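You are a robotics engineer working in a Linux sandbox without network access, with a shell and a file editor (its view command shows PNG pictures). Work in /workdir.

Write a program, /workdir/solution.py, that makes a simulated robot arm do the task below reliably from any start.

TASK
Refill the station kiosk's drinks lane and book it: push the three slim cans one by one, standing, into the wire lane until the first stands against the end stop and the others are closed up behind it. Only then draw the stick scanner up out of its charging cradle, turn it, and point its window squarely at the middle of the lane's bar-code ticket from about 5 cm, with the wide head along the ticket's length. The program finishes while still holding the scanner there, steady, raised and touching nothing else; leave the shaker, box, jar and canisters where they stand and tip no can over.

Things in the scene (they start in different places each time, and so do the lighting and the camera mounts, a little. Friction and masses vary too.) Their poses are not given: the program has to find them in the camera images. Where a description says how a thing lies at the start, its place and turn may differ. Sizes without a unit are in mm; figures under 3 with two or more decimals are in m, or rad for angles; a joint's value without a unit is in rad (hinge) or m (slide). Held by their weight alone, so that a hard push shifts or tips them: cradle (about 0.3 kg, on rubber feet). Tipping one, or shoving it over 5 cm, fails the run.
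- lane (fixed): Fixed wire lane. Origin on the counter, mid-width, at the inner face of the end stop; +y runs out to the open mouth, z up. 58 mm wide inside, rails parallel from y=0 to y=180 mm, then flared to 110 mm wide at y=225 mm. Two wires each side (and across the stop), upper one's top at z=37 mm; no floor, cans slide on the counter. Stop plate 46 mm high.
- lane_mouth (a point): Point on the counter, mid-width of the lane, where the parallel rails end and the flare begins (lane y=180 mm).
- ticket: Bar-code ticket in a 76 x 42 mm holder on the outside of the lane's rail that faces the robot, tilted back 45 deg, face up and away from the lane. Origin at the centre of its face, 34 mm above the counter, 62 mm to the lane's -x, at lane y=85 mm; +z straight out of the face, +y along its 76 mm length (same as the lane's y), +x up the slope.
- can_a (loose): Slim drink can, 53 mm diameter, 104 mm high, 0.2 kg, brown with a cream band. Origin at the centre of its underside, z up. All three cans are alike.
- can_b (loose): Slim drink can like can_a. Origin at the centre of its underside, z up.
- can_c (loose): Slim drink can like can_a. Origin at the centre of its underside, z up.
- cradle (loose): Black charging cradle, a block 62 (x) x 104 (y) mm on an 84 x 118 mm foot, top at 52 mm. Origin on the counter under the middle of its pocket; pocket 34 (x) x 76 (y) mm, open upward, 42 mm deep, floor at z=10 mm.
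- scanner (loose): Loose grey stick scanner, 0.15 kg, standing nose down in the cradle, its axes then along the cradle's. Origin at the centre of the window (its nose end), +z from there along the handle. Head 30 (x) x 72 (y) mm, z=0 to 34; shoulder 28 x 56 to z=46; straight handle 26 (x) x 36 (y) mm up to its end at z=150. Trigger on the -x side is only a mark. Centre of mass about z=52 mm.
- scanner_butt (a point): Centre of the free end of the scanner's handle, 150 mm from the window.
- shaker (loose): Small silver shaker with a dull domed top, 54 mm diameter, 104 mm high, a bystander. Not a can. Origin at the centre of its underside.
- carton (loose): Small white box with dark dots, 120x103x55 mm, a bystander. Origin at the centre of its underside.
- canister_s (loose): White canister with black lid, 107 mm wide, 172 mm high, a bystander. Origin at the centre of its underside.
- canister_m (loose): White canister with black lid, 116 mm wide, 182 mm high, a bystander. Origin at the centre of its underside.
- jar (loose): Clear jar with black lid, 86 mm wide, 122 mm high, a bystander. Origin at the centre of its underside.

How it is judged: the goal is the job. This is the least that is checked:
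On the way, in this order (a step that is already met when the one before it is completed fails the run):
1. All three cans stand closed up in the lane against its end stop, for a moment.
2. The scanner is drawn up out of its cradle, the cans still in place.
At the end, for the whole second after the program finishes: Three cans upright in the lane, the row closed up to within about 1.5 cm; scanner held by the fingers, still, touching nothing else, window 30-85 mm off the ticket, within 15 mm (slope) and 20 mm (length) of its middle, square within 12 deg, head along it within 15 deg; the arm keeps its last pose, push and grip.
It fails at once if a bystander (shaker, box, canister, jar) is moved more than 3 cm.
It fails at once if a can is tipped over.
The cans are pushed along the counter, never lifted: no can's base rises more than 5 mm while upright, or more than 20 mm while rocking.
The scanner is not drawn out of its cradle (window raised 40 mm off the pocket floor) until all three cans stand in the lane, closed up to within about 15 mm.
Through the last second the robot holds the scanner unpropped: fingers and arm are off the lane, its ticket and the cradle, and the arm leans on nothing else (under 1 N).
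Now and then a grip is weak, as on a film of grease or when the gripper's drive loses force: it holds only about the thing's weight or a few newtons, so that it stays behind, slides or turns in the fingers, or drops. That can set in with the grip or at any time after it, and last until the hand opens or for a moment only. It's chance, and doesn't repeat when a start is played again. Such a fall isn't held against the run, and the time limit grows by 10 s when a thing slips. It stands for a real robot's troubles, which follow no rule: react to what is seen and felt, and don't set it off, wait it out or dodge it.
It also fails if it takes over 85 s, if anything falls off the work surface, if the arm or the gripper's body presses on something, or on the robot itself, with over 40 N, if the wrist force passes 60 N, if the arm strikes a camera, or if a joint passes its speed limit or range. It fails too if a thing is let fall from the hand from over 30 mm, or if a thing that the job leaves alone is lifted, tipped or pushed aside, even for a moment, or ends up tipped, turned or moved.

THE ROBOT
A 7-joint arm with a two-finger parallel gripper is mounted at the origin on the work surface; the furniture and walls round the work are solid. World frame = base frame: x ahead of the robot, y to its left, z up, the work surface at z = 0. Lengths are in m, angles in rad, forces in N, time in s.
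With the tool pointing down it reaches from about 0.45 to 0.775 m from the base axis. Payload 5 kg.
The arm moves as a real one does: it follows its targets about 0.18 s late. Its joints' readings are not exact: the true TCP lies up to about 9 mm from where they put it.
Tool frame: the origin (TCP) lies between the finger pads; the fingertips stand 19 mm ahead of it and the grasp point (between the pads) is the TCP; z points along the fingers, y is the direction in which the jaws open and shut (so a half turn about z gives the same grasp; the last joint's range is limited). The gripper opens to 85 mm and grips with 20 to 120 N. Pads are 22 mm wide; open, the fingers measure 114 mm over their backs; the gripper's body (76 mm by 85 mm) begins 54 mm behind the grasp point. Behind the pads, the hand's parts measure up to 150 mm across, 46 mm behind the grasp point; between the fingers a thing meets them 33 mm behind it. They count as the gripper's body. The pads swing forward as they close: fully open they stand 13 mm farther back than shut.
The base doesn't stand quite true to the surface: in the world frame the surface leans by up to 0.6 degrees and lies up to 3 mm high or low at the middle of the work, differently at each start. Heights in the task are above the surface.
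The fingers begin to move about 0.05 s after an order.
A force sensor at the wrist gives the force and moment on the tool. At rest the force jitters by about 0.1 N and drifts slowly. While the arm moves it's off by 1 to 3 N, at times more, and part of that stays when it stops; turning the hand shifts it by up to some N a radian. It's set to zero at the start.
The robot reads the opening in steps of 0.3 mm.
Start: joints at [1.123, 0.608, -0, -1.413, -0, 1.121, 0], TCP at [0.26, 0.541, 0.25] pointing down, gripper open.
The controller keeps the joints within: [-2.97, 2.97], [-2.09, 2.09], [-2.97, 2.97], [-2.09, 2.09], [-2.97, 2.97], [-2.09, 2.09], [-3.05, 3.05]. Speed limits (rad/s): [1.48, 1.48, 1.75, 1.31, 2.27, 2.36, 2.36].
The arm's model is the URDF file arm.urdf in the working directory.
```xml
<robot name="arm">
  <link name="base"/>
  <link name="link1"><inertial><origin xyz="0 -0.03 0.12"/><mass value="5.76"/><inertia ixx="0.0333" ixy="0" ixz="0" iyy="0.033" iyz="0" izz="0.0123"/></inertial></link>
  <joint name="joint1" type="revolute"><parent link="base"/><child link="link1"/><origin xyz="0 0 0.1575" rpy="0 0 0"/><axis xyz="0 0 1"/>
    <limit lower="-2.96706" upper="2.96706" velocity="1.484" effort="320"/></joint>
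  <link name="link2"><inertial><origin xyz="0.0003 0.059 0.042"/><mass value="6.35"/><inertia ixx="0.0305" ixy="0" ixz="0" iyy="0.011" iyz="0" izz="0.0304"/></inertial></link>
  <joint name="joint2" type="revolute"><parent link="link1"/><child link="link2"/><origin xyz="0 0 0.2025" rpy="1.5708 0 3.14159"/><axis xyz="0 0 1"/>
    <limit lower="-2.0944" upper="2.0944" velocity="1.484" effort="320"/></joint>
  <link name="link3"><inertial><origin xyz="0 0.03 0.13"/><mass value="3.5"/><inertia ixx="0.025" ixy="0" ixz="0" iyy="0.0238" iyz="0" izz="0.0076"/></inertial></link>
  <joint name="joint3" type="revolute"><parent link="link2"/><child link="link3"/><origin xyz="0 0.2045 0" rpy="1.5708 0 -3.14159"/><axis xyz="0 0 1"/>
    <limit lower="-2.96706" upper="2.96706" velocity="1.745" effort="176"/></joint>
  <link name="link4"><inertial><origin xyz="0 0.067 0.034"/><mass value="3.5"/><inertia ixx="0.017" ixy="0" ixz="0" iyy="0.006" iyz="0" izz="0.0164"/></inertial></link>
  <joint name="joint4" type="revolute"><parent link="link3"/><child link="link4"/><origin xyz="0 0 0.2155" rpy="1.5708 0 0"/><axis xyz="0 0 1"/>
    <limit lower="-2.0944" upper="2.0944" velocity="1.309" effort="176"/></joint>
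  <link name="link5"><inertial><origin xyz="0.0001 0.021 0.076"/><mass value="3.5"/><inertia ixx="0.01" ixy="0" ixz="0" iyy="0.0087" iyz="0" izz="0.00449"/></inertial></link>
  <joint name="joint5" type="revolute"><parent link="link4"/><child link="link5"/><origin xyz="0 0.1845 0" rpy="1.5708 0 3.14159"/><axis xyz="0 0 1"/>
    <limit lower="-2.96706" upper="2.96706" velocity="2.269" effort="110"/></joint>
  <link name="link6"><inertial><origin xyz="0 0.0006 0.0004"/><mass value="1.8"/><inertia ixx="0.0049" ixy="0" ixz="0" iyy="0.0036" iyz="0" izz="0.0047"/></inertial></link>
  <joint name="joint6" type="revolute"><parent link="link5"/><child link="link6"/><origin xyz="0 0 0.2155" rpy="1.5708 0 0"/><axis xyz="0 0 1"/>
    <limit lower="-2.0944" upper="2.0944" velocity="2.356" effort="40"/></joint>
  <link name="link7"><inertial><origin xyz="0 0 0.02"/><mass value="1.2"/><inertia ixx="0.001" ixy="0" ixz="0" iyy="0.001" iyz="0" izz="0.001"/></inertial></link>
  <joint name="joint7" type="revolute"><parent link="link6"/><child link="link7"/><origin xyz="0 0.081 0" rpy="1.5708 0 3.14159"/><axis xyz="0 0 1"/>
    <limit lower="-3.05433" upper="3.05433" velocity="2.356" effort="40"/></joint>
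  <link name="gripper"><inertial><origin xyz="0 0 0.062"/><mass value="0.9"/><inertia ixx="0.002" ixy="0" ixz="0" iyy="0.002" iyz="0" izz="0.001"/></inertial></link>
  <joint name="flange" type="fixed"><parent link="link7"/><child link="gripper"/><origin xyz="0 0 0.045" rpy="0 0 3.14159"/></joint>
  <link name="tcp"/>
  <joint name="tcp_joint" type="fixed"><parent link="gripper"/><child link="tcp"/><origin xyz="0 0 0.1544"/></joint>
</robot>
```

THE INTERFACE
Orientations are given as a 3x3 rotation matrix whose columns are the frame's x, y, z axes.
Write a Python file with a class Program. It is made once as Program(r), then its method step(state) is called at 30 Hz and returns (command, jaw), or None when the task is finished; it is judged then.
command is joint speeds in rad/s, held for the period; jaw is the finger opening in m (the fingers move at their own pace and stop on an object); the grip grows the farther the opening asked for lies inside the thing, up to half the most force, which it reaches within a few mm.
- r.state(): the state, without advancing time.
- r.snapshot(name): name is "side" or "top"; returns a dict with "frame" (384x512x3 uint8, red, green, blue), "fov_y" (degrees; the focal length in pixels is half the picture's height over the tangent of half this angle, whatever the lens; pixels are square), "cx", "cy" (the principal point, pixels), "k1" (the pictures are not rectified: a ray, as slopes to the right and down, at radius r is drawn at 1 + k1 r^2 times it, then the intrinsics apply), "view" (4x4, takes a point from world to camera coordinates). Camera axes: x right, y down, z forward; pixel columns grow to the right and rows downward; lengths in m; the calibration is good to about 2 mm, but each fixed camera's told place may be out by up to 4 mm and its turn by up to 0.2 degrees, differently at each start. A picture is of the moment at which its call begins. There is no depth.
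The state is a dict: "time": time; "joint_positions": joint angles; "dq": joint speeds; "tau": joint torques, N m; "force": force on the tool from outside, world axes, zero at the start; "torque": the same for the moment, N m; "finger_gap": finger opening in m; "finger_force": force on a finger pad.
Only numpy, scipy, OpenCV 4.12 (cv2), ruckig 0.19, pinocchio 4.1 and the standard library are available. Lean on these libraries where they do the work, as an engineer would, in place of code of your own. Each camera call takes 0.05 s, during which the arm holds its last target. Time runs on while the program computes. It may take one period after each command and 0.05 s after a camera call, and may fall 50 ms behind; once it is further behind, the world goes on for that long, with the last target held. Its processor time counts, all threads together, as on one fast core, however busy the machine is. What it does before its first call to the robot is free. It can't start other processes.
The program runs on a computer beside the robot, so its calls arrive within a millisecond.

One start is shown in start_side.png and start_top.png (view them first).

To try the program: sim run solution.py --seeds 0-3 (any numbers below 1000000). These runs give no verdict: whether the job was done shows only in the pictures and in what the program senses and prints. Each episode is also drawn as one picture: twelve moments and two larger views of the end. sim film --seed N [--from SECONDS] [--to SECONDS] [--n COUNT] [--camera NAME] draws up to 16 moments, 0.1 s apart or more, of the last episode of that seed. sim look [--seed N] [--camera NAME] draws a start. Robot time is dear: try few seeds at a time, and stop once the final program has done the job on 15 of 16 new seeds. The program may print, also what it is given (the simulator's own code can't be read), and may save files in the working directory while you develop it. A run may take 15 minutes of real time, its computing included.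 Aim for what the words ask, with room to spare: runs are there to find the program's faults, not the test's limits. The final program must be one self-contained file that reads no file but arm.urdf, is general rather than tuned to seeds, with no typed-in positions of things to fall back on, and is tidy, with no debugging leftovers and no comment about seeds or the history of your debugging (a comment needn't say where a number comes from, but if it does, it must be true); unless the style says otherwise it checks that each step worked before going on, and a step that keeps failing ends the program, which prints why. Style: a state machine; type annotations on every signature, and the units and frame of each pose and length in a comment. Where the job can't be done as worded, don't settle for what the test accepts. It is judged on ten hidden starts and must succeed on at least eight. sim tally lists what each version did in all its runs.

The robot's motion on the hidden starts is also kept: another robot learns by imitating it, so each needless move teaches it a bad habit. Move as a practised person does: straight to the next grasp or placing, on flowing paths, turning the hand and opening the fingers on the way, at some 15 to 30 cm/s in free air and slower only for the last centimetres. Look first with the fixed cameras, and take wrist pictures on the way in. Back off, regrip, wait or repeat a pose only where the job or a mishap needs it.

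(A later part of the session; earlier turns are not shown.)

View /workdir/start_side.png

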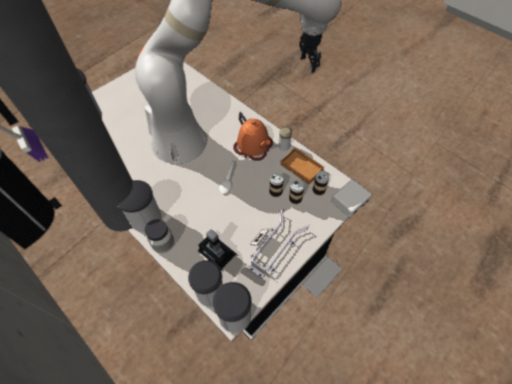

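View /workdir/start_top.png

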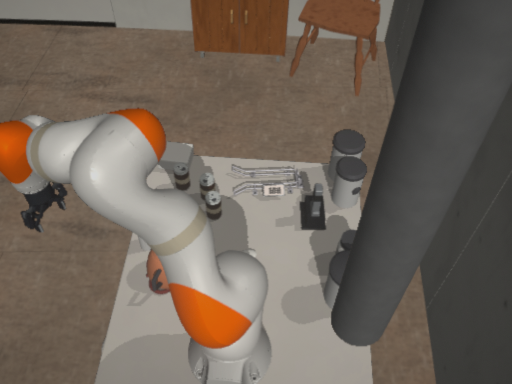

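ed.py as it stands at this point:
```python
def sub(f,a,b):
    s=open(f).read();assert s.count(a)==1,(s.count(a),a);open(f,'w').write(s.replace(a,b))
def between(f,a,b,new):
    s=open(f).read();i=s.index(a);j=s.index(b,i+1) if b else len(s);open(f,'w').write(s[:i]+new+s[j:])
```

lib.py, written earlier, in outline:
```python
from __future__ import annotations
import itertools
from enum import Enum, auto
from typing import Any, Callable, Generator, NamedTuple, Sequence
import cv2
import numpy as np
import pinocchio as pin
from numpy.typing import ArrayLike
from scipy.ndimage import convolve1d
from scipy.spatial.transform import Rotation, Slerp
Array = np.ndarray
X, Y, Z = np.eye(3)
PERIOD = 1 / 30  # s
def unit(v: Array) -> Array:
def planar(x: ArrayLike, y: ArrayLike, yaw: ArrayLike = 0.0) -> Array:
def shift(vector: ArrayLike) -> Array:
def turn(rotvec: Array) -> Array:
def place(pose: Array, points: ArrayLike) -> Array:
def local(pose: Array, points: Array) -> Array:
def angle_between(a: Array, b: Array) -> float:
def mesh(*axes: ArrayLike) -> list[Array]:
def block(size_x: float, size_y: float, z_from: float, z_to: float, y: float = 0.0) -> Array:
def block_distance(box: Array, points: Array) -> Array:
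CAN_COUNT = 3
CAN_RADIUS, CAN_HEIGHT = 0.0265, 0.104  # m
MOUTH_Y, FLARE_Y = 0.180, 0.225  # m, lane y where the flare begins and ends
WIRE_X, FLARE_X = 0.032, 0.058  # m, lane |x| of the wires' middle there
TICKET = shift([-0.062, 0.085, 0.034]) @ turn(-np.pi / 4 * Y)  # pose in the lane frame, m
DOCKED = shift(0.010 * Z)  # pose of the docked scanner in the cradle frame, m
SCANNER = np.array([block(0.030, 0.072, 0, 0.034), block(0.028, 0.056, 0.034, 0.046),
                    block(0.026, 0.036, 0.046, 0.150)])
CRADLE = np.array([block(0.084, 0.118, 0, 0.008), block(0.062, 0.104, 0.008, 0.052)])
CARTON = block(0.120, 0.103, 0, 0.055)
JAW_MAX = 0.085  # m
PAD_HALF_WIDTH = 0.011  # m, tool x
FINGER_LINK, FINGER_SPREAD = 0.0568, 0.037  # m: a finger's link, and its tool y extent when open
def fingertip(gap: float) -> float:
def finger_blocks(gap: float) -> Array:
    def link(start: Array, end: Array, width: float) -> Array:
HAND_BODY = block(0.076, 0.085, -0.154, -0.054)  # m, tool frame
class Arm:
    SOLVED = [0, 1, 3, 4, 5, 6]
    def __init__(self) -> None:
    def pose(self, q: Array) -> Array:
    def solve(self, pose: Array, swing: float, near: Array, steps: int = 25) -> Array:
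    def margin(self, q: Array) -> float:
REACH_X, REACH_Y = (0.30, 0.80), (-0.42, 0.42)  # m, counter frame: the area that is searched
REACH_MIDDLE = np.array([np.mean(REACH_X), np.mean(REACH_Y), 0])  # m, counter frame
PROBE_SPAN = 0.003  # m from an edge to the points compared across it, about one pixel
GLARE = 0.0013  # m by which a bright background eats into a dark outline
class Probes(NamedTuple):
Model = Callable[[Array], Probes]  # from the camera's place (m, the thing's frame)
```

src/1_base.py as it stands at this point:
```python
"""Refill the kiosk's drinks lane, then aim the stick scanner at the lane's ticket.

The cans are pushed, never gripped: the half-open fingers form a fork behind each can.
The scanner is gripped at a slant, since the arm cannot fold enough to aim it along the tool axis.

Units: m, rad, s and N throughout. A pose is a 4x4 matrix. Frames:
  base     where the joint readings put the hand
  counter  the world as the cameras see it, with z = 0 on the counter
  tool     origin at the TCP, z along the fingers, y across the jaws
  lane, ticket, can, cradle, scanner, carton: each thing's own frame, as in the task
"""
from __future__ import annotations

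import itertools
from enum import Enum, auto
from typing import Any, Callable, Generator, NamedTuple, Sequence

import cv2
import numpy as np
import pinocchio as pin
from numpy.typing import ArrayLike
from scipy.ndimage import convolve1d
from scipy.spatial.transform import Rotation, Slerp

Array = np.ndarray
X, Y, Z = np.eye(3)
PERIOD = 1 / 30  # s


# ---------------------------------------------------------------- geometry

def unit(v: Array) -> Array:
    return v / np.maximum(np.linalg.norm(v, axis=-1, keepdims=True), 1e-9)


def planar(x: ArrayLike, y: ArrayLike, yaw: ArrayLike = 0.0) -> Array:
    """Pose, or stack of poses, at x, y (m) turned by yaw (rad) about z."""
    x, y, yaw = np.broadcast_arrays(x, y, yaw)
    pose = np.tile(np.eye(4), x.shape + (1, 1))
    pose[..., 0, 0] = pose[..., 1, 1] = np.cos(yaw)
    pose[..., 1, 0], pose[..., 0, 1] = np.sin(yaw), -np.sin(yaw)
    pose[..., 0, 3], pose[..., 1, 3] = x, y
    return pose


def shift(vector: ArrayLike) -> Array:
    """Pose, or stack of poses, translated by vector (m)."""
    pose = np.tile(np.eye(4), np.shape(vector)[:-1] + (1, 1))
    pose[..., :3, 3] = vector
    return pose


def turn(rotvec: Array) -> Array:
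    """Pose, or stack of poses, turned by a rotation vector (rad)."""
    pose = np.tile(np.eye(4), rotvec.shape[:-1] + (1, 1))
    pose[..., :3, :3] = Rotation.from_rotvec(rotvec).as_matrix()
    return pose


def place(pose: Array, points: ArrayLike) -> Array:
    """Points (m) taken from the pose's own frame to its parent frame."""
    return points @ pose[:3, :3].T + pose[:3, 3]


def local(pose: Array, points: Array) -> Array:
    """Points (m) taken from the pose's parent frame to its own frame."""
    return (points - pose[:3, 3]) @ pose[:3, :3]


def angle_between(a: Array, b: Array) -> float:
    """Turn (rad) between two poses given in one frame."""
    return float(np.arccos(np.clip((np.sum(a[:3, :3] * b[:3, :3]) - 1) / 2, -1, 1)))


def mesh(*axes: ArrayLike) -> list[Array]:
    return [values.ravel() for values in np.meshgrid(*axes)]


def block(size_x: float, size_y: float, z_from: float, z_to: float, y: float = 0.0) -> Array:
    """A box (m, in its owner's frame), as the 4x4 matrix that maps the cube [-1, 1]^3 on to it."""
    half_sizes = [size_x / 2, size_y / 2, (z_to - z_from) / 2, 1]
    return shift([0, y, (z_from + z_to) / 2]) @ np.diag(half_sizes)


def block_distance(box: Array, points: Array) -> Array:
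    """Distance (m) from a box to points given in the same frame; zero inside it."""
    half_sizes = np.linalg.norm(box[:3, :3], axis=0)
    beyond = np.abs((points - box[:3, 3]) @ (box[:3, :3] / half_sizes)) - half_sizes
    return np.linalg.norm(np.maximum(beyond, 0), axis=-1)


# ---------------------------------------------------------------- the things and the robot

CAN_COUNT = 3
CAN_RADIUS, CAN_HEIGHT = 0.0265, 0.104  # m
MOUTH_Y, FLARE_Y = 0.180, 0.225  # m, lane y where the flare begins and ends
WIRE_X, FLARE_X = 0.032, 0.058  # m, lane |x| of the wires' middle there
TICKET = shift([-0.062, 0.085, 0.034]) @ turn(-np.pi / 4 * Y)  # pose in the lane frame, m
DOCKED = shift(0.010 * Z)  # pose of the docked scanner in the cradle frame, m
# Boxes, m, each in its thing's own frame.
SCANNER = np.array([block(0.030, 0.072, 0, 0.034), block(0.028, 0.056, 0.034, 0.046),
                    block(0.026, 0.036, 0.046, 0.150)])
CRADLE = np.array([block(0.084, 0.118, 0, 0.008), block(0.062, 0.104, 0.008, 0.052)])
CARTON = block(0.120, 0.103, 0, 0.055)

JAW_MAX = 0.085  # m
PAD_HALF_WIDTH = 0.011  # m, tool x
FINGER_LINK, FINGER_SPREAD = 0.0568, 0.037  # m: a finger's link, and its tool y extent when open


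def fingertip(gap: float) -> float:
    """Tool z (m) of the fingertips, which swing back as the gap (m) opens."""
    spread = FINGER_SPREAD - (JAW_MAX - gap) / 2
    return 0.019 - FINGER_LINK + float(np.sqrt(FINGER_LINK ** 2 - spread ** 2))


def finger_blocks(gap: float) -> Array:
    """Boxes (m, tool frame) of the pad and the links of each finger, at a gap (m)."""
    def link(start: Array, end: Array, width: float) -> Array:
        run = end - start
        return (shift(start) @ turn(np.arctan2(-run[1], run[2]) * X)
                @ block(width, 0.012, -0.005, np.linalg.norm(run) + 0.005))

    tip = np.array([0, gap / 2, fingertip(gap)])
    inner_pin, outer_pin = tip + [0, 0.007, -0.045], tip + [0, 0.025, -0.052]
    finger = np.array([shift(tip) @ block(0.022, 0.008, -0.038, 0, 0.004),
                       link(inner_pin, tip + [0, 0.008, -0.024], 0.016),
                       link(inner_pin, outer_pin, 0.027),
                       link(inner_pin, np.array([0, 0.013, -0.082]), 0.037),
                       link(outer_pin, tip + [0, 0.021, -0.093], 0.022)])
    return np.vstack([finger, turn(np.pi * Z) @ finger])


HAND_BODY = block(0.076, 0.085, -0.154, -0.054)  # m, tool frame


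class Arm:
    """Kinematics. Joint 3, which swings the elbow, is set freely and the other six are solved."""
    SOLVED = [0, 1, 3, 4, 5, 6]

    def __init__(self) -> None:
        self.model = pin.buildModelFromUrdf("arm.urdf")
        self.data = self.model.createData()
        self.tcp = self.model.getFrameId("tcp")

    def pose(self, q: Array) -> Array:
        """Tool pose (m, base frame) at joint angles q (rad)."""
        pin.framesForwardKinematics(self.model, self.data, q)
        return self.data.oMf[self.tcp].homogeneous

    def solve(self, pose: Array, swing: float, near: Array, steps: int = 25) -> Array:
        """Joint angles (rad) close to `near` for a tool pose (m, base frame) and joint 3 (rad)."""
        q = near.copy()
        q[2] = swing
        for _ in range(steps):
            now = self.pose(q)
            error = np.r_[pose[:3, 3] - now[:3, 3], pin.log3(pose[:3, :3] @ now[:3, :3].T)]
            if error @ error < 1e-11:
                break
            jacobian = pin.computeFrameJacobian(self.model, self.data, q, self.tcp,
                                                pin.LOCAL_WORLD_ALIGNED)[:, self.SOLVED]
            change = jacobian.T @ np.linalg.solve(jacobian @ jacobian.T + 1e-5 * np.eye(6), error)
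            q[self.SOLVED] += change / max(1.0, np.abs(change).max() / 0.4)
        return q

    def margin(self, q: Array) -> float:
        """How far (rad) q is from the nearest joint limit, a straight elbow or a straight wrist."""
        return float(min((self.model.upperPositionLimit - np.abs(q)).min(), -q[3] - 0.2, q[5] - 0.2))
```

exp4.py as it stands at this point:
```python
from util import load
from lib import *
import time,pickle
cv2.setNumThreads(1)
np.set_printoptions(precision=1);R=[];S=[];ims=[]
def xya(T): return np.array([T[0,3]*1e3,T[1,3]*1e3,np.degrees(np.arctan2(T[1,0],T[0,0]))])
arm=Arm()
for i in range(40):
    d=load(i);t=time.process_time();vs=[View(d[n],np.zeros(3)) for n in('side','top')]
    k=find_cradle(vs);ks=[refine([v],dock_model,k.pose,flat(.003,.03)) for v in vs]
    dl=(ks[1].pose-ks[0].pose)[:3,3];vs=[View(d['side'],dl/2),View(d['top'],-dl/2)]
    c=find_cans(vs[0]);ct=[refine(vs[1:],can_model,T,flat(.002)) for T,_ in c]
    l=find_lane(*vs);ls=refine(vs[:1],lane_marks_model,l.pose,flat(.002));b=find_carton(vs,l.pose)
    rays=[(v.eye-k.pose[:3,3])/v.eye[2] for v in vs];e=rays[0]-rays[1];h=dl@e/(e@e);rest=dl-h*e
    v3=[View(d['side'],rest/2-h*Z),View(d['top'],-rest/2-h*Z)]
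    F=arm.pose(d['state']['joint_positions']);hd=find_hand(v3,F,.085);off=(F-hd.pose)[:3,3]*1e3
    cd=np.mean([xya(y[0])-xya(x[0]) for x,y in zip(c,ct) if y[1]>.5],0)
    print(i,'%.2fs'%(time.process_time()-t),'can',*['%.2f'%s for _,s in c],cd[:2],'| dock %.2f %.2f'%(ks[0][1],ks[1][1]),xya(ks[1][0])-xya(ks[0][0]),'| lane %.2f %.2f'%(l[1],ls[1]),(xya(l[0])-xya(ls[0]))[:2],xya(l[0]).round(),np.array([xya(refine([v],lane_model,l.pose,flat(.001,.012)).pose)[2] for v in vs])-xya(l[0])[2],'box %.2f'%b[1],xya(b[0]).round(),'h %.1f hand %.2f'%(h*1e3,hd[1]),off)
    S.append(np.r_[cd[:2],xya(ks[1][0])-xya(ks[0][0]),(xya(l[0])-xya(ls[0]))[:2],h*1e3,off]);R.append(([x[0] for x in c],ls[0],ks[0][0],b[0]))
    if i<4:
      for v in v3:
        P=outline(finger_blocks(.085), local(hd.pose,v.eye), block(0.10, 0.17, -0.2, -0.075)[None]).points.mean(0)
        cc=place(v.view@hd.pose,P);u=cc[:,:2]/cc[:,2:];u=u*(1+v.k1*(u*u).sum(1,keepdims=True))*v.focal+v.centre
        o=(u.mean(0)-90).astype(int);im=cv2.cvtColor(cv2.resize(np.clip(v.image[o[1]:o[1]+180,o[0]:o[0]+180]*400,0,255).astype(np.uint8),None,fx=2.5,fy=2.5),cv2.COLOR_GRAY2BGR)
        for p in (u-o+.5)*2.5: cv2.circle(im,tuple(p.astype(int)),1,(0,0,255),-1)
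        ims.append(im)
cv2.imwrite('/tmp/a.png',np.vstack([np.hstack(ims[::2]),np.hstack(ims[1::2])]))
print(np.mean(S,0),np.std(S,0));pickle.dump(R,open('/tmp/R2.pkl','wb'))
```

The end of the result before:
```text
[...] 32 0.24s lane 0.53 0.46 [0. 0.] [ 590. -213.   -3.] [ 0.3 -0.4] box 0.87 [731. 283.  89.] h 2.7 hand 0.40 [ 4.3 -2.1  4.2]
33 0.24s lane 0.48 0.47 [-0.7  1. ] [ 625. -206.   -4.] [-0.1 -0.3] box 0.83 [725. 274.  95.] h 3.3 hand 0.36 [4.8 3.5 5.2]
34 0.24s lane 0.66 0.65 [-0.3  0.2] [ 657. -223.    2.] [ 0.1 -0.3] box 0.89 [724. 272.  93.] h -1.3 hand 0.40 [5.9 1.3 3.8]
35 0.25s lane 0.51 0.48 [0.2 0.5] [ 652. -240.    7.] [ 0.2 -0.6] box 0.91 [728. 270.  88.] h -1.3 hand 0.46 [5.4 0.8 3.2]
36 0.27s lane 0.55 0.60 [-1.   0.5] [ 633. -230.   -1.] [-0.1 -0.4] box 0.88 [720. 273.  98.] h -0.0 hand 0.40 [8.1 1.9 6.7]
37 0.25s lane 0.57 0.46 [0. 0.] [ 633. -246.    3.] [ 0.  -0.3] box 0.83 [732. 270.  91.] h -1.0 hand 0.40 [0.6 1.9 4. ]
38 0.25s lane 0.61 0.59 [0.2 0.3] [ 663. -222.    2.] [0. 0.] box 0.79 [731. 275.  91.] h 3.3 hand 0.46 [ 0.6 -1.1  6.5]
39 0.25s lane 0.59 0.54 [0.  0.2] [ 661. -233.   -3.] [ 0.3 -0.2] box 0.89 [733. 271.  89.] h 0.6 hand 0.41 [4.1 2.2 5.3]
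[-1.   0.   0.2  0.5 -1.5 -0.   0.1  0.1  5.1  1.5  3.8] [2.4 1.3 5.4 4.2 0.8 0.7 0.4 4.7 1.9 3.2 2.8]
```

```bash
cd /workdir; cat > src/3_plan.py <<'E'
# ---------------------------------------------------------------- paths

FREE_SPEED, NEAR_SPEED, PUSH_SPEED = 0.28, 0.16, 0.13  # m/s
LANE_SPEED, TOUCH_SPEED, FEEL_SPEED = 0.08, 0.06, 0.012  # m/s
TURN_SPEED = 1.4  # rad/s, of the hand and of the elbow's swing
JOINT_SHARE = 0.7  # of the joints' speed limits
BLEND_STEPS = 13  # periods over which corners and changes of speed are rounded


class Waypoint(NamedTuple):
    pose: Array  # of the tool, m, counter frame
    jaw: float  # m
    speed: float  # m/s on the way here
    swing: float = 0.0  # rad, joint 3


def blend(route: Sequence[Waypoint]) -> list[Waypoint]:
    """One waypoint per period, flowing along a route from rest to rest."""
    poses, jaws, speeds, swings = map(np.array, zip(*route))
    turns = Rotation.from_matrix(poses[:, :3, :3])
    legs = np.max([np.linalg.norm(np.diff(poses[:, :3, 3], axis=0), axis=1) / speeds[1:],
                   (turns[:-1].inv() * turns[1:]).magnitude() / TURN_SPEED,
                   np.abs(np.diff(swings)) / TURN_SPEED], axis=0)  # s
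    arrivals = np.r_[0, np.cumsum(legs + 1e-4)]  # s
    lead = BLEND_STEPS // 2 * PERIOD  # s
    times = np.clip(np.arange(PERIOD - lead, arrivals[-1] + lead + PERIOD, PERIOD), 0, arrivals[-1])
    quaternions = Slerp(arrivals, turns)(times).as_quat()
    quaternions[1:] *= np.cumprod(np.sign((quaternions[1:] * quaternions[:-1]).sum(axis=1)))[:, None]
    values = [np.interp(times, arrivals, column) for column in (*poses[:, :3, 3].T, jaws, speeds, swings)]
    window = np.hanning(BLEND_STEPS + 2)[1:-1]
    smooth = convolve1d(np.c_[quaternions, np.transpose(values)], window / window.sum(), axis=0,
                        mode="nearest")
    poses = shift(smooth[:, 4:7]) @ turn(Rotation.from_quat(smooth[:, :4]).as_rotvec())
    return [Waypoint(pose, *rest) for pose, rest in zip(poses, smooth[:, 7:])]


def posture(arm: Arm, pose: Array, swing: float) -> Array:
    """Elbow-up joint angles (rad) for a tool pose (m, base frame) and joint 3 (rad)."""
    wrist = place(pose, -WRIST_LENGTH * Z)
    q = np.array([np.arctan2(wrist[1], wrist[0]), 0.6, 0, -1.5, 0, 1.0, 0])
    twist = arm.pose(q)[:3, :3].T @ pose[:3, :3]
    q[6] = np.arctan2(twist[1, 0] - twist[0, 1], twist[0, 0] + twist[1, 1])
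    q = arm.solve(pose, swing, q)
    q[6] = (q[6] + np.pi) % (2 * np.pi) - np.pi
    return q


def transit(arm: Arm, start: Waypoint, goal: Waypoint) -> list[Waypoint]:
    """A low arch through free air. The joints turn evenly, which keeps them within their ranges."""
    first, last = (posture(arm, end.pose, end.swing) for end in (start, goal))
    shares = np.linspace(0, 1, 13)[1:]
    least_time = np.max(np.abs(last - first) / arm.model.velocityLimit) / JOINT_SHARE / len(shares)  # s
    low, high = sorted((start.pose[2, 3], goal.pose[2, 3]))  # m, counter z
    route = [start]
    for share in shares:
        q = first + share * (last - first)
        pose = arm.pose(q)
        from_high = share if start.pose[2, 3] > goal.pose[2, 3] else 1 - share
        pose[2, 3] = high - (high - low) * from_high ** 2 + 0.012 * np.sin(np.pi * share)
        length = np.linalg.norm(pose[:3, 3] - route[-1].pose[:3, 3])  # m
        route.append(Waypoint(pose, goal.jaw, min(goal.speed, (length + 1e-6) / (least_time + 1e-6)), q[2]))
    return route[1:]


# ---------------------------------------------------------------- pushing

ROW_END_Y = (2 * CAN_COUNT - 1) * CAN_RADIUS  # m, lane y of the last can of the closed-up row
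GATE_Y = 0.195  # m, lane y from which a can runs straight down the middle
STOOP_LENGTH = 0.07  # m of a can's way, before the gate, over which the fork stoops
RUN_UP = 0.014  # m behind its can that the fork comes down
CLEAR_HEIGHT = CAN_HEIGHT + 0.044  # m, counter z of the TCP when passing over cans
WRIST_LENGTH = 0.2804  # m from the wrist's centre to the TCP
SHOULDER = 0.36 * Z  # m, base frame
LEAST_REACH = 0.420  # m from shoulder to wrist with the elbow near its limit


def fork(centre: Array, heading: ArrayLike, stoop: ArrayLike) -> tuple[Array, Array]:
    """Tool pose (m, counter frame) and gap (m) with which both fingertips touch a can from behind.

    centre: of the can (m, counter frame); heading: of the push (rad). All may be stacks.
    stoop 0 is upright, with the knuckles above the cans, which fits between close neighbours.
    stoop 1 leans back, with a narrower fork just above the rails, to move a row without tipping it.
    """
    lean = np.interp(stoop, [0, 0.6], [0, 0.28])  # rad
    height = np.interp(stoop, [0.4, 1], [0.070, 0.050])  # m, counter z of the touch
    gap = np.interp(stoop, [0.6, 1], [0.040, 0.026])  # m
    behind = np.sqrt(CAN_RADIUS ** 2 - (gap / 2) ** 2)  # m from the can's axis
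    touch = shift(np.multiply.outer(height, Z) - np.multiply.outer(behind, X))
    to_tcp = shift(PAD_HALF_WIDTH * X - np.multiply.outer(fingertip(gap), Z))
    pitch = turn(np.multiply.outer(np.pi - lean, Y))
    return planar(centre[..., 0], centre[..., 1], heading) @ touch @ pitch @ to_tcp, gap


class Push(NamedTuple):
    can: int  # index among the cans still outside
    centres: Array  # (n, 3), m, counter frame: the can's way to the gate, preceded by the run-up
    poses: Array  # (n, 4, 4), of the tool, m, counter frame
    gaps: Array  # (n,), m


def push_curves(can: Array, lane: Array) -> tuple[Array, Array, Array]:
    """Bezier curves from a can to the gate of the lane (both m, counter frame), one per row.

    Returns the can's centres (m, counter frame), the headings (rad) and the way left to go (m).
    """
    gate = place(lane, GATE_Y * Y)
    span = np.linalg.norm(gate - can)  # m
    angle, lead_out, lead_in = mesh(np.radians(np.arange(-160, 161, 10)), [0.2, 0.4, 0.8],
                                    [0.25, 0.45, 0.7, 1.2])
    setting_out = (lane @ planar(0, 0, angle - np.pi / 2))[:, :3, 0]
    controls = np.stack(np.broadcast_arrays(can, can + span * lead_out[:, None] * setting_out,
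                                            gate + span * lead_in[:, None] * lane[:3, 1], gate), axis=1)
    t = np.linspace(0, 1, 25)
    centres = np.c_[(1 - t) ** 3, 3 * t * (1 - t) ** 2, 3 * t ** 2 * (1 - t), t ** 3] @ controls
    centres = np.hstack([(can - RUN_UP * setting_out)[:, None], centres])
    t = np.r_[0, t]
    tangents = np.c_[(1 - t) ** 2, 2 * t * (1 - t), t ** 2] @ np.diff(controls, axis=1)
    gone = np.cumsum(np.linalg.norm(np.diff(centres, axis=1, prepend=centres[:, :1]), axis=-1), axis=1)
    return centres, np.unwrap(np.arctan2(tangents[..., 1], tangents[..., 0])), gone[:, -1:] - gone


def crowding(room: Array, wanted: ArrayLike) -> Array:
    """Cost (m of detour) of each row's worst shortfall from the wanted room (m)."""
    shortfall = np.maximum(wanted - room, 0).reshape(len(room), -1).max(axis=1)
    return 0.1 * (shortfall / 0.01) ** 2


def rail_distance(points: Array) -> Array:
    """Level distance (m) from points (m, lane frame) to the nearer rail."""
    y = np.linspace(0, FLARE_Y, 26)
    x = np.interp(y, [MOUTH_Y, FLARE_Y], [WIRE_X, FLARE_X])
    return np.hypot(np.abs(points[..., :1]) - x, points[..., 1:2] - y).min(axis=-1)


def plan_pushes(cans: Sequence[Array], lane: Array, carton: Array, offset: Array) -> list[Push]:
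    """The shortest roomy way of bringing the cans in, in order; empty if there is none.

    cans: centres; lane, carton: poses (all m, counter frame). offset: counter to base frame (m).
    """
    corners = np.transpose(mesh([-1, 0, 1], [-1, 1], [1]))
    knuckles = np.vstack([place(box, corners) for box in finger_blocks(0.040)])  # m, tool frame
    options, own_cost, cost_of = [], [], {}
    for index, can in enumerate(cans):
        centres, headings, to_go = push_curves(can, lane)
        poses, gaps = fork(centres.reshape(-1, 3), headings.ravel(), 1 - to_go.ravel() / STOOP_LENGTH)
        poses, gaps = poses.reshape(*to_go.shape, 4, 4), gaps.reshape(to_go.shape)
        wrists = poses[..., :3, 3] - WRIST_LENGTH * poses[..., :3, 2] + offset
        twists = np.unwrap(headings - np.arctan2(wrists[..., 1], wrists[..., 0]))
        in_lane = local(lane, centres)
        rail_room = rail_distance(in_lane) - np.minimum(rail_distance(in_lane * Y), CAN_RADIUS + 0.020)
        usable = ((np.linalg.norm(wrists - SHOULDER, axis=-1) > LEAST_REACH) & (np.abs(twists) < 2.9)
                  & (rail_room > -0.012)).all(axis=1)
        if not usable.any():
            return []
        cost = (to_go[:, 0] + 0.02 * np.abs(np.diff(headings)).sum(axis=1)
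                + 0.0005 * (np.diff(headings) ** 2 / (1e-6 - np.diff(to_go))).sum(axis=1)
                + crowding(rail_room, -0.003)
                + crowding(block_distance(carton @ CARTON, centres), CAN_RADIUS + 0.025))
        centres, poses, gaps = centres[usable], poses[usable], gaps[usable]
        options.append((centres, poses, gaps))
        own_cost.append(cost[usable])
        x, y, z = np.moveaxis(poses[..., :3, :3] @ knuckles.T + poses[..., :3, 3:], -2, 0)
        for other in set(range(len(cans))) - {index}:
            beside = np.hypot(x - cans[other][0], y - cans[other][1]) - CAN_RADIUS
            between = np.linalg.norm(centres - cans[other], axis=-1) - 2 * CAN_RADIUS
            cost_of[index, other] = (crowding(np.maximum(beside, z - CAN_HEIGHT), 0.018)
                                     + crowding(between, 0.020))

    def costs(order: Sequence[int]) -> list[Array]:
        return [own_cost[can] + sum(cost_of[can, other] for other in order[rank + 1:])
                for rank, can in enumerate(order)]

    order = min(itertools.permutations(range(len(cans))), key=lambda o: sum(c.min() for c in costs(o)))
    return [Push(can, *(table[cost.argmin()] for table in options[can]))
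            for can, cost in zip(order, costs(order))]


def overhead(pose: Array) -> Array:
    """A tool pose (m, counter frame) moved straight up to pass over the cans."""
    return shift(max(CLEAR_HEIGHT - pose[2, 3], 0) * Z) @ pose


# ---------------------------------------------------------------- scanning

AIMED = TICKET @ shift(0.050 * Z)  # pose of the aimed scanner in the lane frame, m
GRIP_Z = 0.116  # m, scanner z at which the pads cross the handle
HANDLE_WIDTH = 0.036  # m, scanner y
OPEN_JAW = 0.070  # m
DRAW_HEIGHT = 0.085  # m straight up, which clears the pocket even if the handle slides
LEAST_AZIMUTH = -0.45  # rad, joint 1: the elbow stays over the counter, off the pillar on the right


class Grasp(NamedTuple):
    scanner: Array  # pose, m, counter frame, with +x on the side to which the hand leans
    hold: Array  # pose of the tool in the scanner frame, m
    swing: float  # rad, joint 3


def easiest_posture(arm: Arm, pose: Array, start: Array) -> tuple[float, Array]:
    """Effort (rad; infinite if out of reach) and joint angles (rad) for a tool pose (m, base frame)."""
    if np.linalg.norm(place(pose, -WRIST_LENGTH * Z) - SHOULDER) < LEAST_REACH:
        return np.inf, start
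    options = [(np.inf, start)]
    for swing in (0.0, -0.3, -0.6, -0.9, 0.3):
        q = posture(arm, pose, swing)
        if arm.margin(q) > 0.04 and q[0] > LEAST_AZIMUTH and np.allclose(arm.pose(q), pose, atol=1e-3):
            options.append((float(np.linalg.norm(q - start) + 0.3 * abs(swing)), q))
    return min(options, key=lambda option: option[0])


def plan_grasp(arm: Arm, q: Array, scanner: Array, lane: Array, offset: Array) -> Grasp | None:
    """The grip across the handle with which the arm most easily takes and then aims the scanner.

    q: present joints (rad). scanner, lane: poses (m, counter frame). offset: counter to base (m).
    """
    slants = (35, 40, 45, 50) if scanner[2, 2] > 0.7 else (60, 75, 90)  # degrees: standing, or lying
    options: list[tuple[float, Grasp | None]] = [(1e3, None)]
    for side, slant, flip in itertools.product((0, np.pi), np.radians(slants), (0, np.pi)):
        turned = scanner @ planar(0, 0, side)
        hold = shift(GRIP_Z * Z) @ turn((np.pi + slant) * Y) @ shift(-0.004 * Z) @ planar(0, 0, flip)
        if (turned @ hold)[2, 2] > -0.6:
            continue
        to_take, taking = easiest_posture(arm, shift(offset) @ turned @ hold, q)
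        if np.isfinite(to_take):
            to_aim, _ = easiest_posture(arm, shift(offset) @ lane @ AIMED @ hold, taking)
            options.append((to_take + to_aim, Grasp(turned, hold, taking[2])))
    return min(options, key=lambda option: option[0])[1]


E
python - <<'E'
from ed import *
sub('src/1_base.py','def fingertip(gap: float) -> float:','def fingertip(gap: ArrayLike) -> Array:')
sub('src/1_base.py','float(np.sqrt(FINGER_LINK ** 2 - spread ** 2))','np.sqrt(FINGER_LINK ** 2 - spread ** 2)')
E
cat src/[123]*.py > lib.py
cat > exp5.py <<'E'
from lib import *
import pickle,time
np.set_printoptions(precision=2,suppress=True,linewidth=170)
R=pickle.load(open('/tmp/R2.pkl','rb'));arm=Arm();ims=[];off=np.zeros(3)
print(arm.pose(np.array([0,.6,0,-1.4,0,1.14,0])))
for i,(c,L,K,B) in enumerate(R):
    cans=[T[:3,3] for T in c];t=time.process_time();P=plan_pushes(cans,L,B,off);t1=time.process_time()-t
    im=np.full((330,400,3),255,np.uint8);px=lambda p:(int((.33-p[1])*900),int((.73-p[0])*900))
    for s in(-1,1): cv2.polylines(im,[np.array([px(place(L,np.array([s*x,y,0]))) for x,y in((.032,0),(.032,.18),(.058,.225))])],False,(0,0,0),2)
    cv2.polylines(im,[np.array([px(place(B@CARTON,np.array([x,y,0]))) for x,y in((1,1),(1,-1),(-1,-1),(-1,1))])],True,(0,0,0),1)
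    cl=[1];mg=[]
    for k,(p,col) in enumerate(zip(P,((0,0,255),(0,150,0),(255,0,0)))):
        cv2.circle(im,px(cans[p.can]),24,col,2);cv2.polylines(im,[np.array([px(x) for x in p.centres])],False,col,1)
        for b in finger_blocks(.04)[[0,5,2,7]]: cv2.polylines(im,[cv2.convexHull(np.array([px(x) for x in place(p.poses[0]@b,np.transpose(mesh([-1,1],[-1,1],[-1,1])))]))],True,col,1)
        mg+=[arm.margin(posture(arm,T,0)) for T in p.poses]
        for o in P[k+1:]:
          for T,g in zip(p.poses,p.gaps):
            H=np.vstack([place(T@b,np.transpose(mesh([-1,0,1],[-1,1],[-1,0,1]))) for b in finger_blocks(g)])
            cl.append(np.maximum(np.linalg.norm((H-cans[o.can])[:,:2],axis=1)-.0265,H[:,2]-.104).min())
    cv2.putText(im,str(i),(5,320),0,.7,(0,0,0));ims.append(im)
    q=posture(arm,P[-1].poses[-1],0);t=time.process_time();g=plan_grasp(arm,q,K@DOCKED,L,off);t2=time.process_time()-t
    if g is None: print(i,'NO GRASP');continue
    T=g.scanner@g.hold;qa=posture(arm,T,g.swing);_,qb=easiest_posture(arm,L@AIMED@g.hold,qa)
    pin.forwardKinematics(arm.model,arm.data,qa);J=[arm.data.oMi[j].translation.copy() for j in(2,4,6)]
    pil=min(np.linalg.norm((a+(b-a)*u)[:2]-[.125,-.375]) for a,b in zip(J,J[1:]) for u in np.linspace(0,1,20))-.08
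    a=Waypoint(shift(DRAW_HEIGHT*Z)@T,0,.2,g.swing);rt=transit(arm,a,Waypoint(L@AIMED@shift(.025*Z)@g.hold,0,.25,qb[2]))
    W=np.array([(w.pose@np.linalg.inv(g.hold))[:3,3] for w in rt])
    print(i,'%.2f %.2f'%(t1,t2),'clear %.0f margin %.2f'%(min(cl)*1e3,min(mg)),'slant',round(np.degrees(np.arccos(-T[2,2]))*np.sign(-T[1,2])),qa,qb,'pillar %.3f'%pil,'win zmin %.3f lanex max %.3f'%(W[:,2].min(),local(L,W)[:,0].max()),'m %.2f'%min(arm.margin(posture(arm,w.pose,w.swing)) for w in [a]+rt),len(blend([a]+rt))/30)
cv2.imwrite('/tmp/a.png',np.vstack([np.hstack(ims[j:j+5]) for j in range(0,30,5)]))
E
python exp5.py
```

View /tmp/a.png

```text
[[ 1.    0.    0.    0.6 ]
 [ 0.   -1.    0.   -0.  ]
 [ 0.   -0.   -1.    0.26]
 [ 0.    0.    0.    1.  ]]
0 0.15 0.02 clear 10 margin 0.18 slant 40 [ 0.07  0.73 -0.3  -1.87 -0.82  0.71 -0.95] [-0.26  0.44  0.   -1.99  0.02  0.62 -0.14] pillar 0.303 win zmin 0.087 lanex max -0.115 m 0.06 1.6666666666666667
1 0.05 0.02 clear 14 margin 0.19 slant 50 [ 0.07  0.84 -0.3  -1.77 -0.95  0.84 -0.79] [-0.32  0.43  0.   -2.01 -0.05  0.78 -0.41] pillar 0.303 win zmin 0.087 lanex max -0.115 m 0.05 1.4666666666666666
2 0.07 0.02 clear 12 margin 0.28 slant 35 [ 0.13  0.66 -0.3  -1.93 -0.66  0.74 -0.95] [-0.29  0.45  0.   -1.99  0.06  0.53 -0.23] pillar 0.308 win zmin 0.087 lanex max -0.115 m 0.07 1.6
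3 0.06 0.02 clear 8 margin 0.25 slant 50 [ 0.22  0.76 -0.3  -1.96 -0.98  0.83 -0.64] [-0.27  0.42  0.   -2.03 -0.04  0.78 -0.26] pillar 0.313 win zmin 0.087 lanex max -0.115 m 0.03 1.5666666666666667
4 0.07 0.02 clear 30 margin 0.13 slant 35 [ 0.03  0.65 -0.3  -1.96 -0.85  0.56 -1.07] [-0.36  0.45  0.   -2.    0.08  0.53 -0.31] pillar 0.299 win zmin 0.087 lanex max -0.115 m 0.05 1.7666666666666666
5 0.07 0.01 clear 46 margin 0.24 slant -35 [-0.32  0.99 -0.6  -1.4   0.75  1.55  0.19] [-0.32  0.48  0.   -1.95  0.09  0.55 -0.34] pillar 0.229 win zmin 0.087 lanex max -0.115 m 0.11 1.4666666666666666
6 0.07 0.03 clear 6 margin 0.03 slant 35 [ 0.11  0.63 -0.3  -2.   -0.88  0.55 -1.05] [-0.19  0.47  0.   -1.97  0.05  0.54 -0.2 ] pillar 0.306 win zmin 0.087 lanex max -0.115 m 0.09 1.7333333333333334
7 0.06 0.01 clear 27 margin -0.08 slant -35 [-0.33  0.98 -0.3  -1.26  0.51  1.53  0.29] [-0.18  0.49  0.   -1.93  0.03  0.55 -0.12] pillar 0.234 win zmin 0.087 lanex max -0.115 m 0.13 1.3
8 0.06 0.01 clear 14 margin 0.25 slant -45 [-0.33  1.18 -0.9  -1.35  1.04  1.85  0.08] [-0.05  0.46 -0.3  -1.99  0.2   0.72 -0.55] pillar 0.206 win zmin 0.087 lanex max -0.115 m 0.07 1.6333333333333333
9 0.07 0.01 clear 32 margin 0.09 slant -40 [-0.43  0.96 -0.6  -1.52  0.82  1.55  0.2 ] [-0.42  0.44  0.   -2.    0.07  0.63 -0.56] pillar 0.167 win zmin 0.087 lanex max -0.115 m 0.06 1.6666666666666667
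10 0.06 0.01 clear 53 margin -0.07 slant -40 [-0.42  0.92 -0.3  -1.44  0.54  1.5   0.24] [-0.15  0.53  0.   -1.84  0.01  0.68 -0.06] pillar 0.211 win zmin 0.087 lanex max -0.115 m 0.21 1.3666666666666667
11 0.07 0.03 clear 14 margin 0.07 slant 35 [ 0.03  0.62 -0.3  -2.02 -0.94  0.51 -1.05] [-0.31  0.44  0.   -2.01  0.06  0.52 -0.24] pillar 0.299 win zmin 0.087 lanex max -0.115 m 0.04 1.8
12 0.06 0.02 clear 23 margin 0.23 slant 50 [ 0.13  0.78 -0.3  -1.93 -0.92  0.87 -0.66] [-0.21  0.43  0.   -2.02 -0.01  0.78 -0.11] pillar 0.308 win zmin 0.087 lanex max -0.115 m 0.04 1.5666666666666667
13 0.07 0.02 clear 58 margin 0.16 slant 35 [ 0.05  0.69 -0.3  -1.87 -0.77  0.6  -1.14] [-0.32  0.48  0.   -1.95  0.08  0.55 -0.32] pillar 0.301 win zmin 0.087 lanex max -0.115 m 0.11 1.7333333333333334
14 0.06 0.02 clear 22 margin 0.03 slant 35 [ 0.13  0.66 -0.3  -1.94 -0.69  0.71 -0.98] [-0.31  0.5   0.   -1.91  0.13  0.58 -0.52] pillar 0.308 win zmin 0.087 lanex max -0.115 m 0.14 1.5
15 0.06 0.01 clear 9 margin 0.03 slant -40 [-0.39  0.99 -0.6  -1.46  0.7   1.6   0.07] [ 0.12  0.46 -0.3  -2.    0.23  0.63 -0.19] pillar 0.193 win zmin 0.087 lanex max -0.115 m 0.05 1.4
16 0.06 0.02 clear 19 margin 0.03 slant 45 [ 0.14  0.69 -0.3  -2.05 -0.98  0.74 -0.67] [-0.28  0.55  0.   -1.81 -0.    0.79 -0.24] pillar 0.309 win zmin 0.087 lanex max -0.115 m 0.05 1.5666666666666667
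17 0.06 0.03 clear 35 margin 0.04 slant 35 [ 0.11  0.68 -0.3  -1.91 -0.66  0.73 -0.99] [-0.27  0.42  0.   -2.04  0.08  0.51 -0.3 ] pillar 0.307 win zmin 0.087 lanex max -0.115 m 0.01 1.5666666666666667
18 0.07 0.02 clear 17 margin 0.04 slant 35 [-0.11  0.63  0.   -1.97 -1.04  0.71 -0.9 ] [-0.19  0.44  0.   -2.01  0.02  0.52 -0.09] pillar 0.280 win zmin 0.087 lanex max -0.115 m 0.04 1.7666666666666666
19 0.07 0.02 clear 18 margin 0.21 slant 45 [-0.17  0.68  0.   -2.   -1.5   0.7  -0.68] [-0.2   0.43  0.   -2.01 -0.    0.7  -0.07] pillar 0.268 win zmin 0.087 lanex max -0.101 m 0.04 1.9
20 0.06 0.02 clear 72 margin 0.03 slant 35 [ 0.06  0.7  -0.3  -1.85 -0.63  0.76 -1.02] [-0.38  0.47  0.   -1.96  0.13  0.55 -0.5 ] pillar 0.302 win zmin 0.087 lanex max -0.115 m 0.09 1.5
21 0.07 0.01 clear 27 margin 0.19 slant -45 [-0.42  0.94 -0.6  -1.64  0.87  1.56  0.18] [-0.06  0.46 -0.3  -1.99  0.2   0.72 -0.36] pillar 0.153 win zmin 0.087 lanex max -0.115 m 0.07 1.6
22 0.07 0.02 clear 20 margin 0.04 slant 35 [-0.05  0.63 -0.3  -2.   -1.04  0.41 -1.13] [-0.34  0.47  0.   -1.96  0.12  0.55 -0.48] pillar 0.288 win zmin 0.087 lanex max -0.115 m 0.10 1.7666666666666666
23 0.07 0.01 clear 14 margin 0.14 slant -35 [-0.34  0.9  -0.6  -1.59  0.73  1.46  0.13] [-0.01  0.46 -0.3  -2.01  0.31  0.54 -0.42] pillar 0.190 win zmin 0.087 lanex max -0.115 m 0.05 1.4666666666666666
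24 0.06 0.02 clear 14 margin 0.22 slant 45 [ 0.01  0.78 -0.3  -1.83 -0.78  0.87 -0.81] [-0.35  0.42  0.   -2.04 -0.    0.69 -0.35] pillar 0.297 win zmin 0.087 lanex max -0.115 m 0.02 1.4333333333333333
25 0.06 0.02 clear 12 margin 0.03 slant 35 [ 0.14  0.68 -0.3  -1.89 -0.76  0.62 -1.1 ] [-0.36  0.49  0.   -1.93  0.11  0.56 -0.42] pillar 0.309 win zmin 0.087 lanex max -0.115 m 0.12 1.7333333333333334
26 0.06 0.01 clear 49 margin 0.16 slant -35 [-0.44  0.86 -0.3  -1.52  0.53  1.39  0.27] [-0.21  0.45 -0.3  -2.02  0.41  0.57 -0.87] pillar 0.199 win zmin 0.087 lanex max -0.115 m 0.04 1.5
27 0.07 0.01 clear 35 margin 0.14 slant -40 [-0.33  0.92 -0.6  -1.6   0.86  1.51  0.23] [-0.08  0.43 -0.3  -2.04  0.26  0.62 -0.5 ] pillar 0.196 win zmin 0.087 lanex max -0.115 m 0.02 1.5666666666666667
28 0.06 0.02 clear 10 margin 0.04 slant 35 [-0.07  0.63  0.   -1.95 -0.88  0.84 -0.78] [-0.24  0.51  0.   -1.88  0.04  0.57 -0.14] pillar 0.285 win zmin 0.087 lanex max -0.115 m 0.16 1.6333333333333333
29 0.07 0.01 clear -0 margin 0.12 slant -45 [-0.38  1.04 -0.6  -1.41  0.78  1.68  0.12] [-0.15  0.42 -0.3  -2.05  0.19  0.7  -0.5 ] pillar 0.207 win zmin 0.087 lanex max -0.115 m 0.01 1.4666666666666666
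30 0.07 0.01 clear 10 margin 0.14 slant -40 [-0.38  1.04 -0.6  -1.34  0.82  1.64  0.23] [-0.36  0.42  0.   -2.03  0.06  0.61 -0.44] pillar 0.216 win zmin 0.087 lanex max -0.115 m 0.03 1.5666666666666667
31 0.06 0.01 clear 18 margin 0.04 slant -35 [-0.44  1.02 -0.6  -1.33  0.75  1.58  0.2 ] [-0.34  0.44  0.   -2.01  0.11  0.53 -0.42] pillar 0.192 win zmin 0.087 lanex max -0.115 m 0.04 1.5333333333333334
32 0.05 0.02 clear 32 margin 0.04 slant 45 [ 0.2   0.73 -0.3  -1.93 -0.96  0.74 -0.78] [-0.28  0.43  0.   -2.02 -0.    0.7  -0.23] pillar 0.312 win zmin 0.087 lanex max -0.115 m 0.04 1.6666666666666667
33 0.07 0.02 clear 14 margin 0.16 slant 40 [-0.06  0.69 -0.3  -1.95 -0.97  0.61 -0.92] [-0.25  0.45  0.   -1.99  0.03  0.62 -0.2 ] pillar 0.287 win zmin 0.087 lanex max -0.115 m 0.07 1.6333333333333333
34 0.07 0.02 clear 17 margin 0.26 slant 35 [-0.05  0.65 -0.3  -1.96 -0.96  0.45 -1.15] [-0.33  0.47  0.   -1.96  0.12  0.55 -0.47] pillar 0.289 win zmin 0.087 lanex max -0.115 m 0.09 1.7333333333333334
35 0.07 0.02 clear 14 margin 0.27 slant 35 [-0.04  0.75 -0.3  -1.75 -0.61  0.76 -1.11] [-0.42  0.47  0.   -1.95  0.17  0.57 -0.67] pillar 0.289 win zmin 0.087 lanex max -0.115 m 0.11 1.4333333333333333
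36 0.06 0.01 clear 14 margin 0.03 slant -35 [-0.29  0.88 -0.6  -1.63  0.73  1.44  0.14] [-0.08  0.45 -0.3  -2.02  0.36  0.55 -0.61] pillar 0.203 win zmin 0.087 lanex max -0.115 m 0.04 1.5
37 0.06 0.02 clear 12 margin 0.04 slant 35 [ 0.07  0.66 -0.3  -1.94 -0.75  0.66 -1.02] [-0.41  0.44  0.   -2.01  0.15  0.54 -0.59] pillar 0.302 win zmin 0.087 lanex max -0.115 m 0.05 1.5666666666666667
38 0.06 0.01 clear 52 margin 0.03 slant -35 [-0.39  1.02 -0.6  -1.32  0.74  1.58  0.19] [-0.33  0.48  0.   -1.95  0.12  0.56 -0.46] pillar 0.209 win zmin 0.087 lanex max -0.115 m 0.11 1.5333333333333334
39 0.06 0.02 clear 11 margin 0.04 slant 35 [ 0.06  0.73 -0.3  -1.78 -0.57  0.82 -1.01] [-0.3   0.48  0.   -1.94  0.08  0.55 -0.32] pillar 0.302 win zmin 0.087 lanex max -0.115 m 0.11 1.5
```

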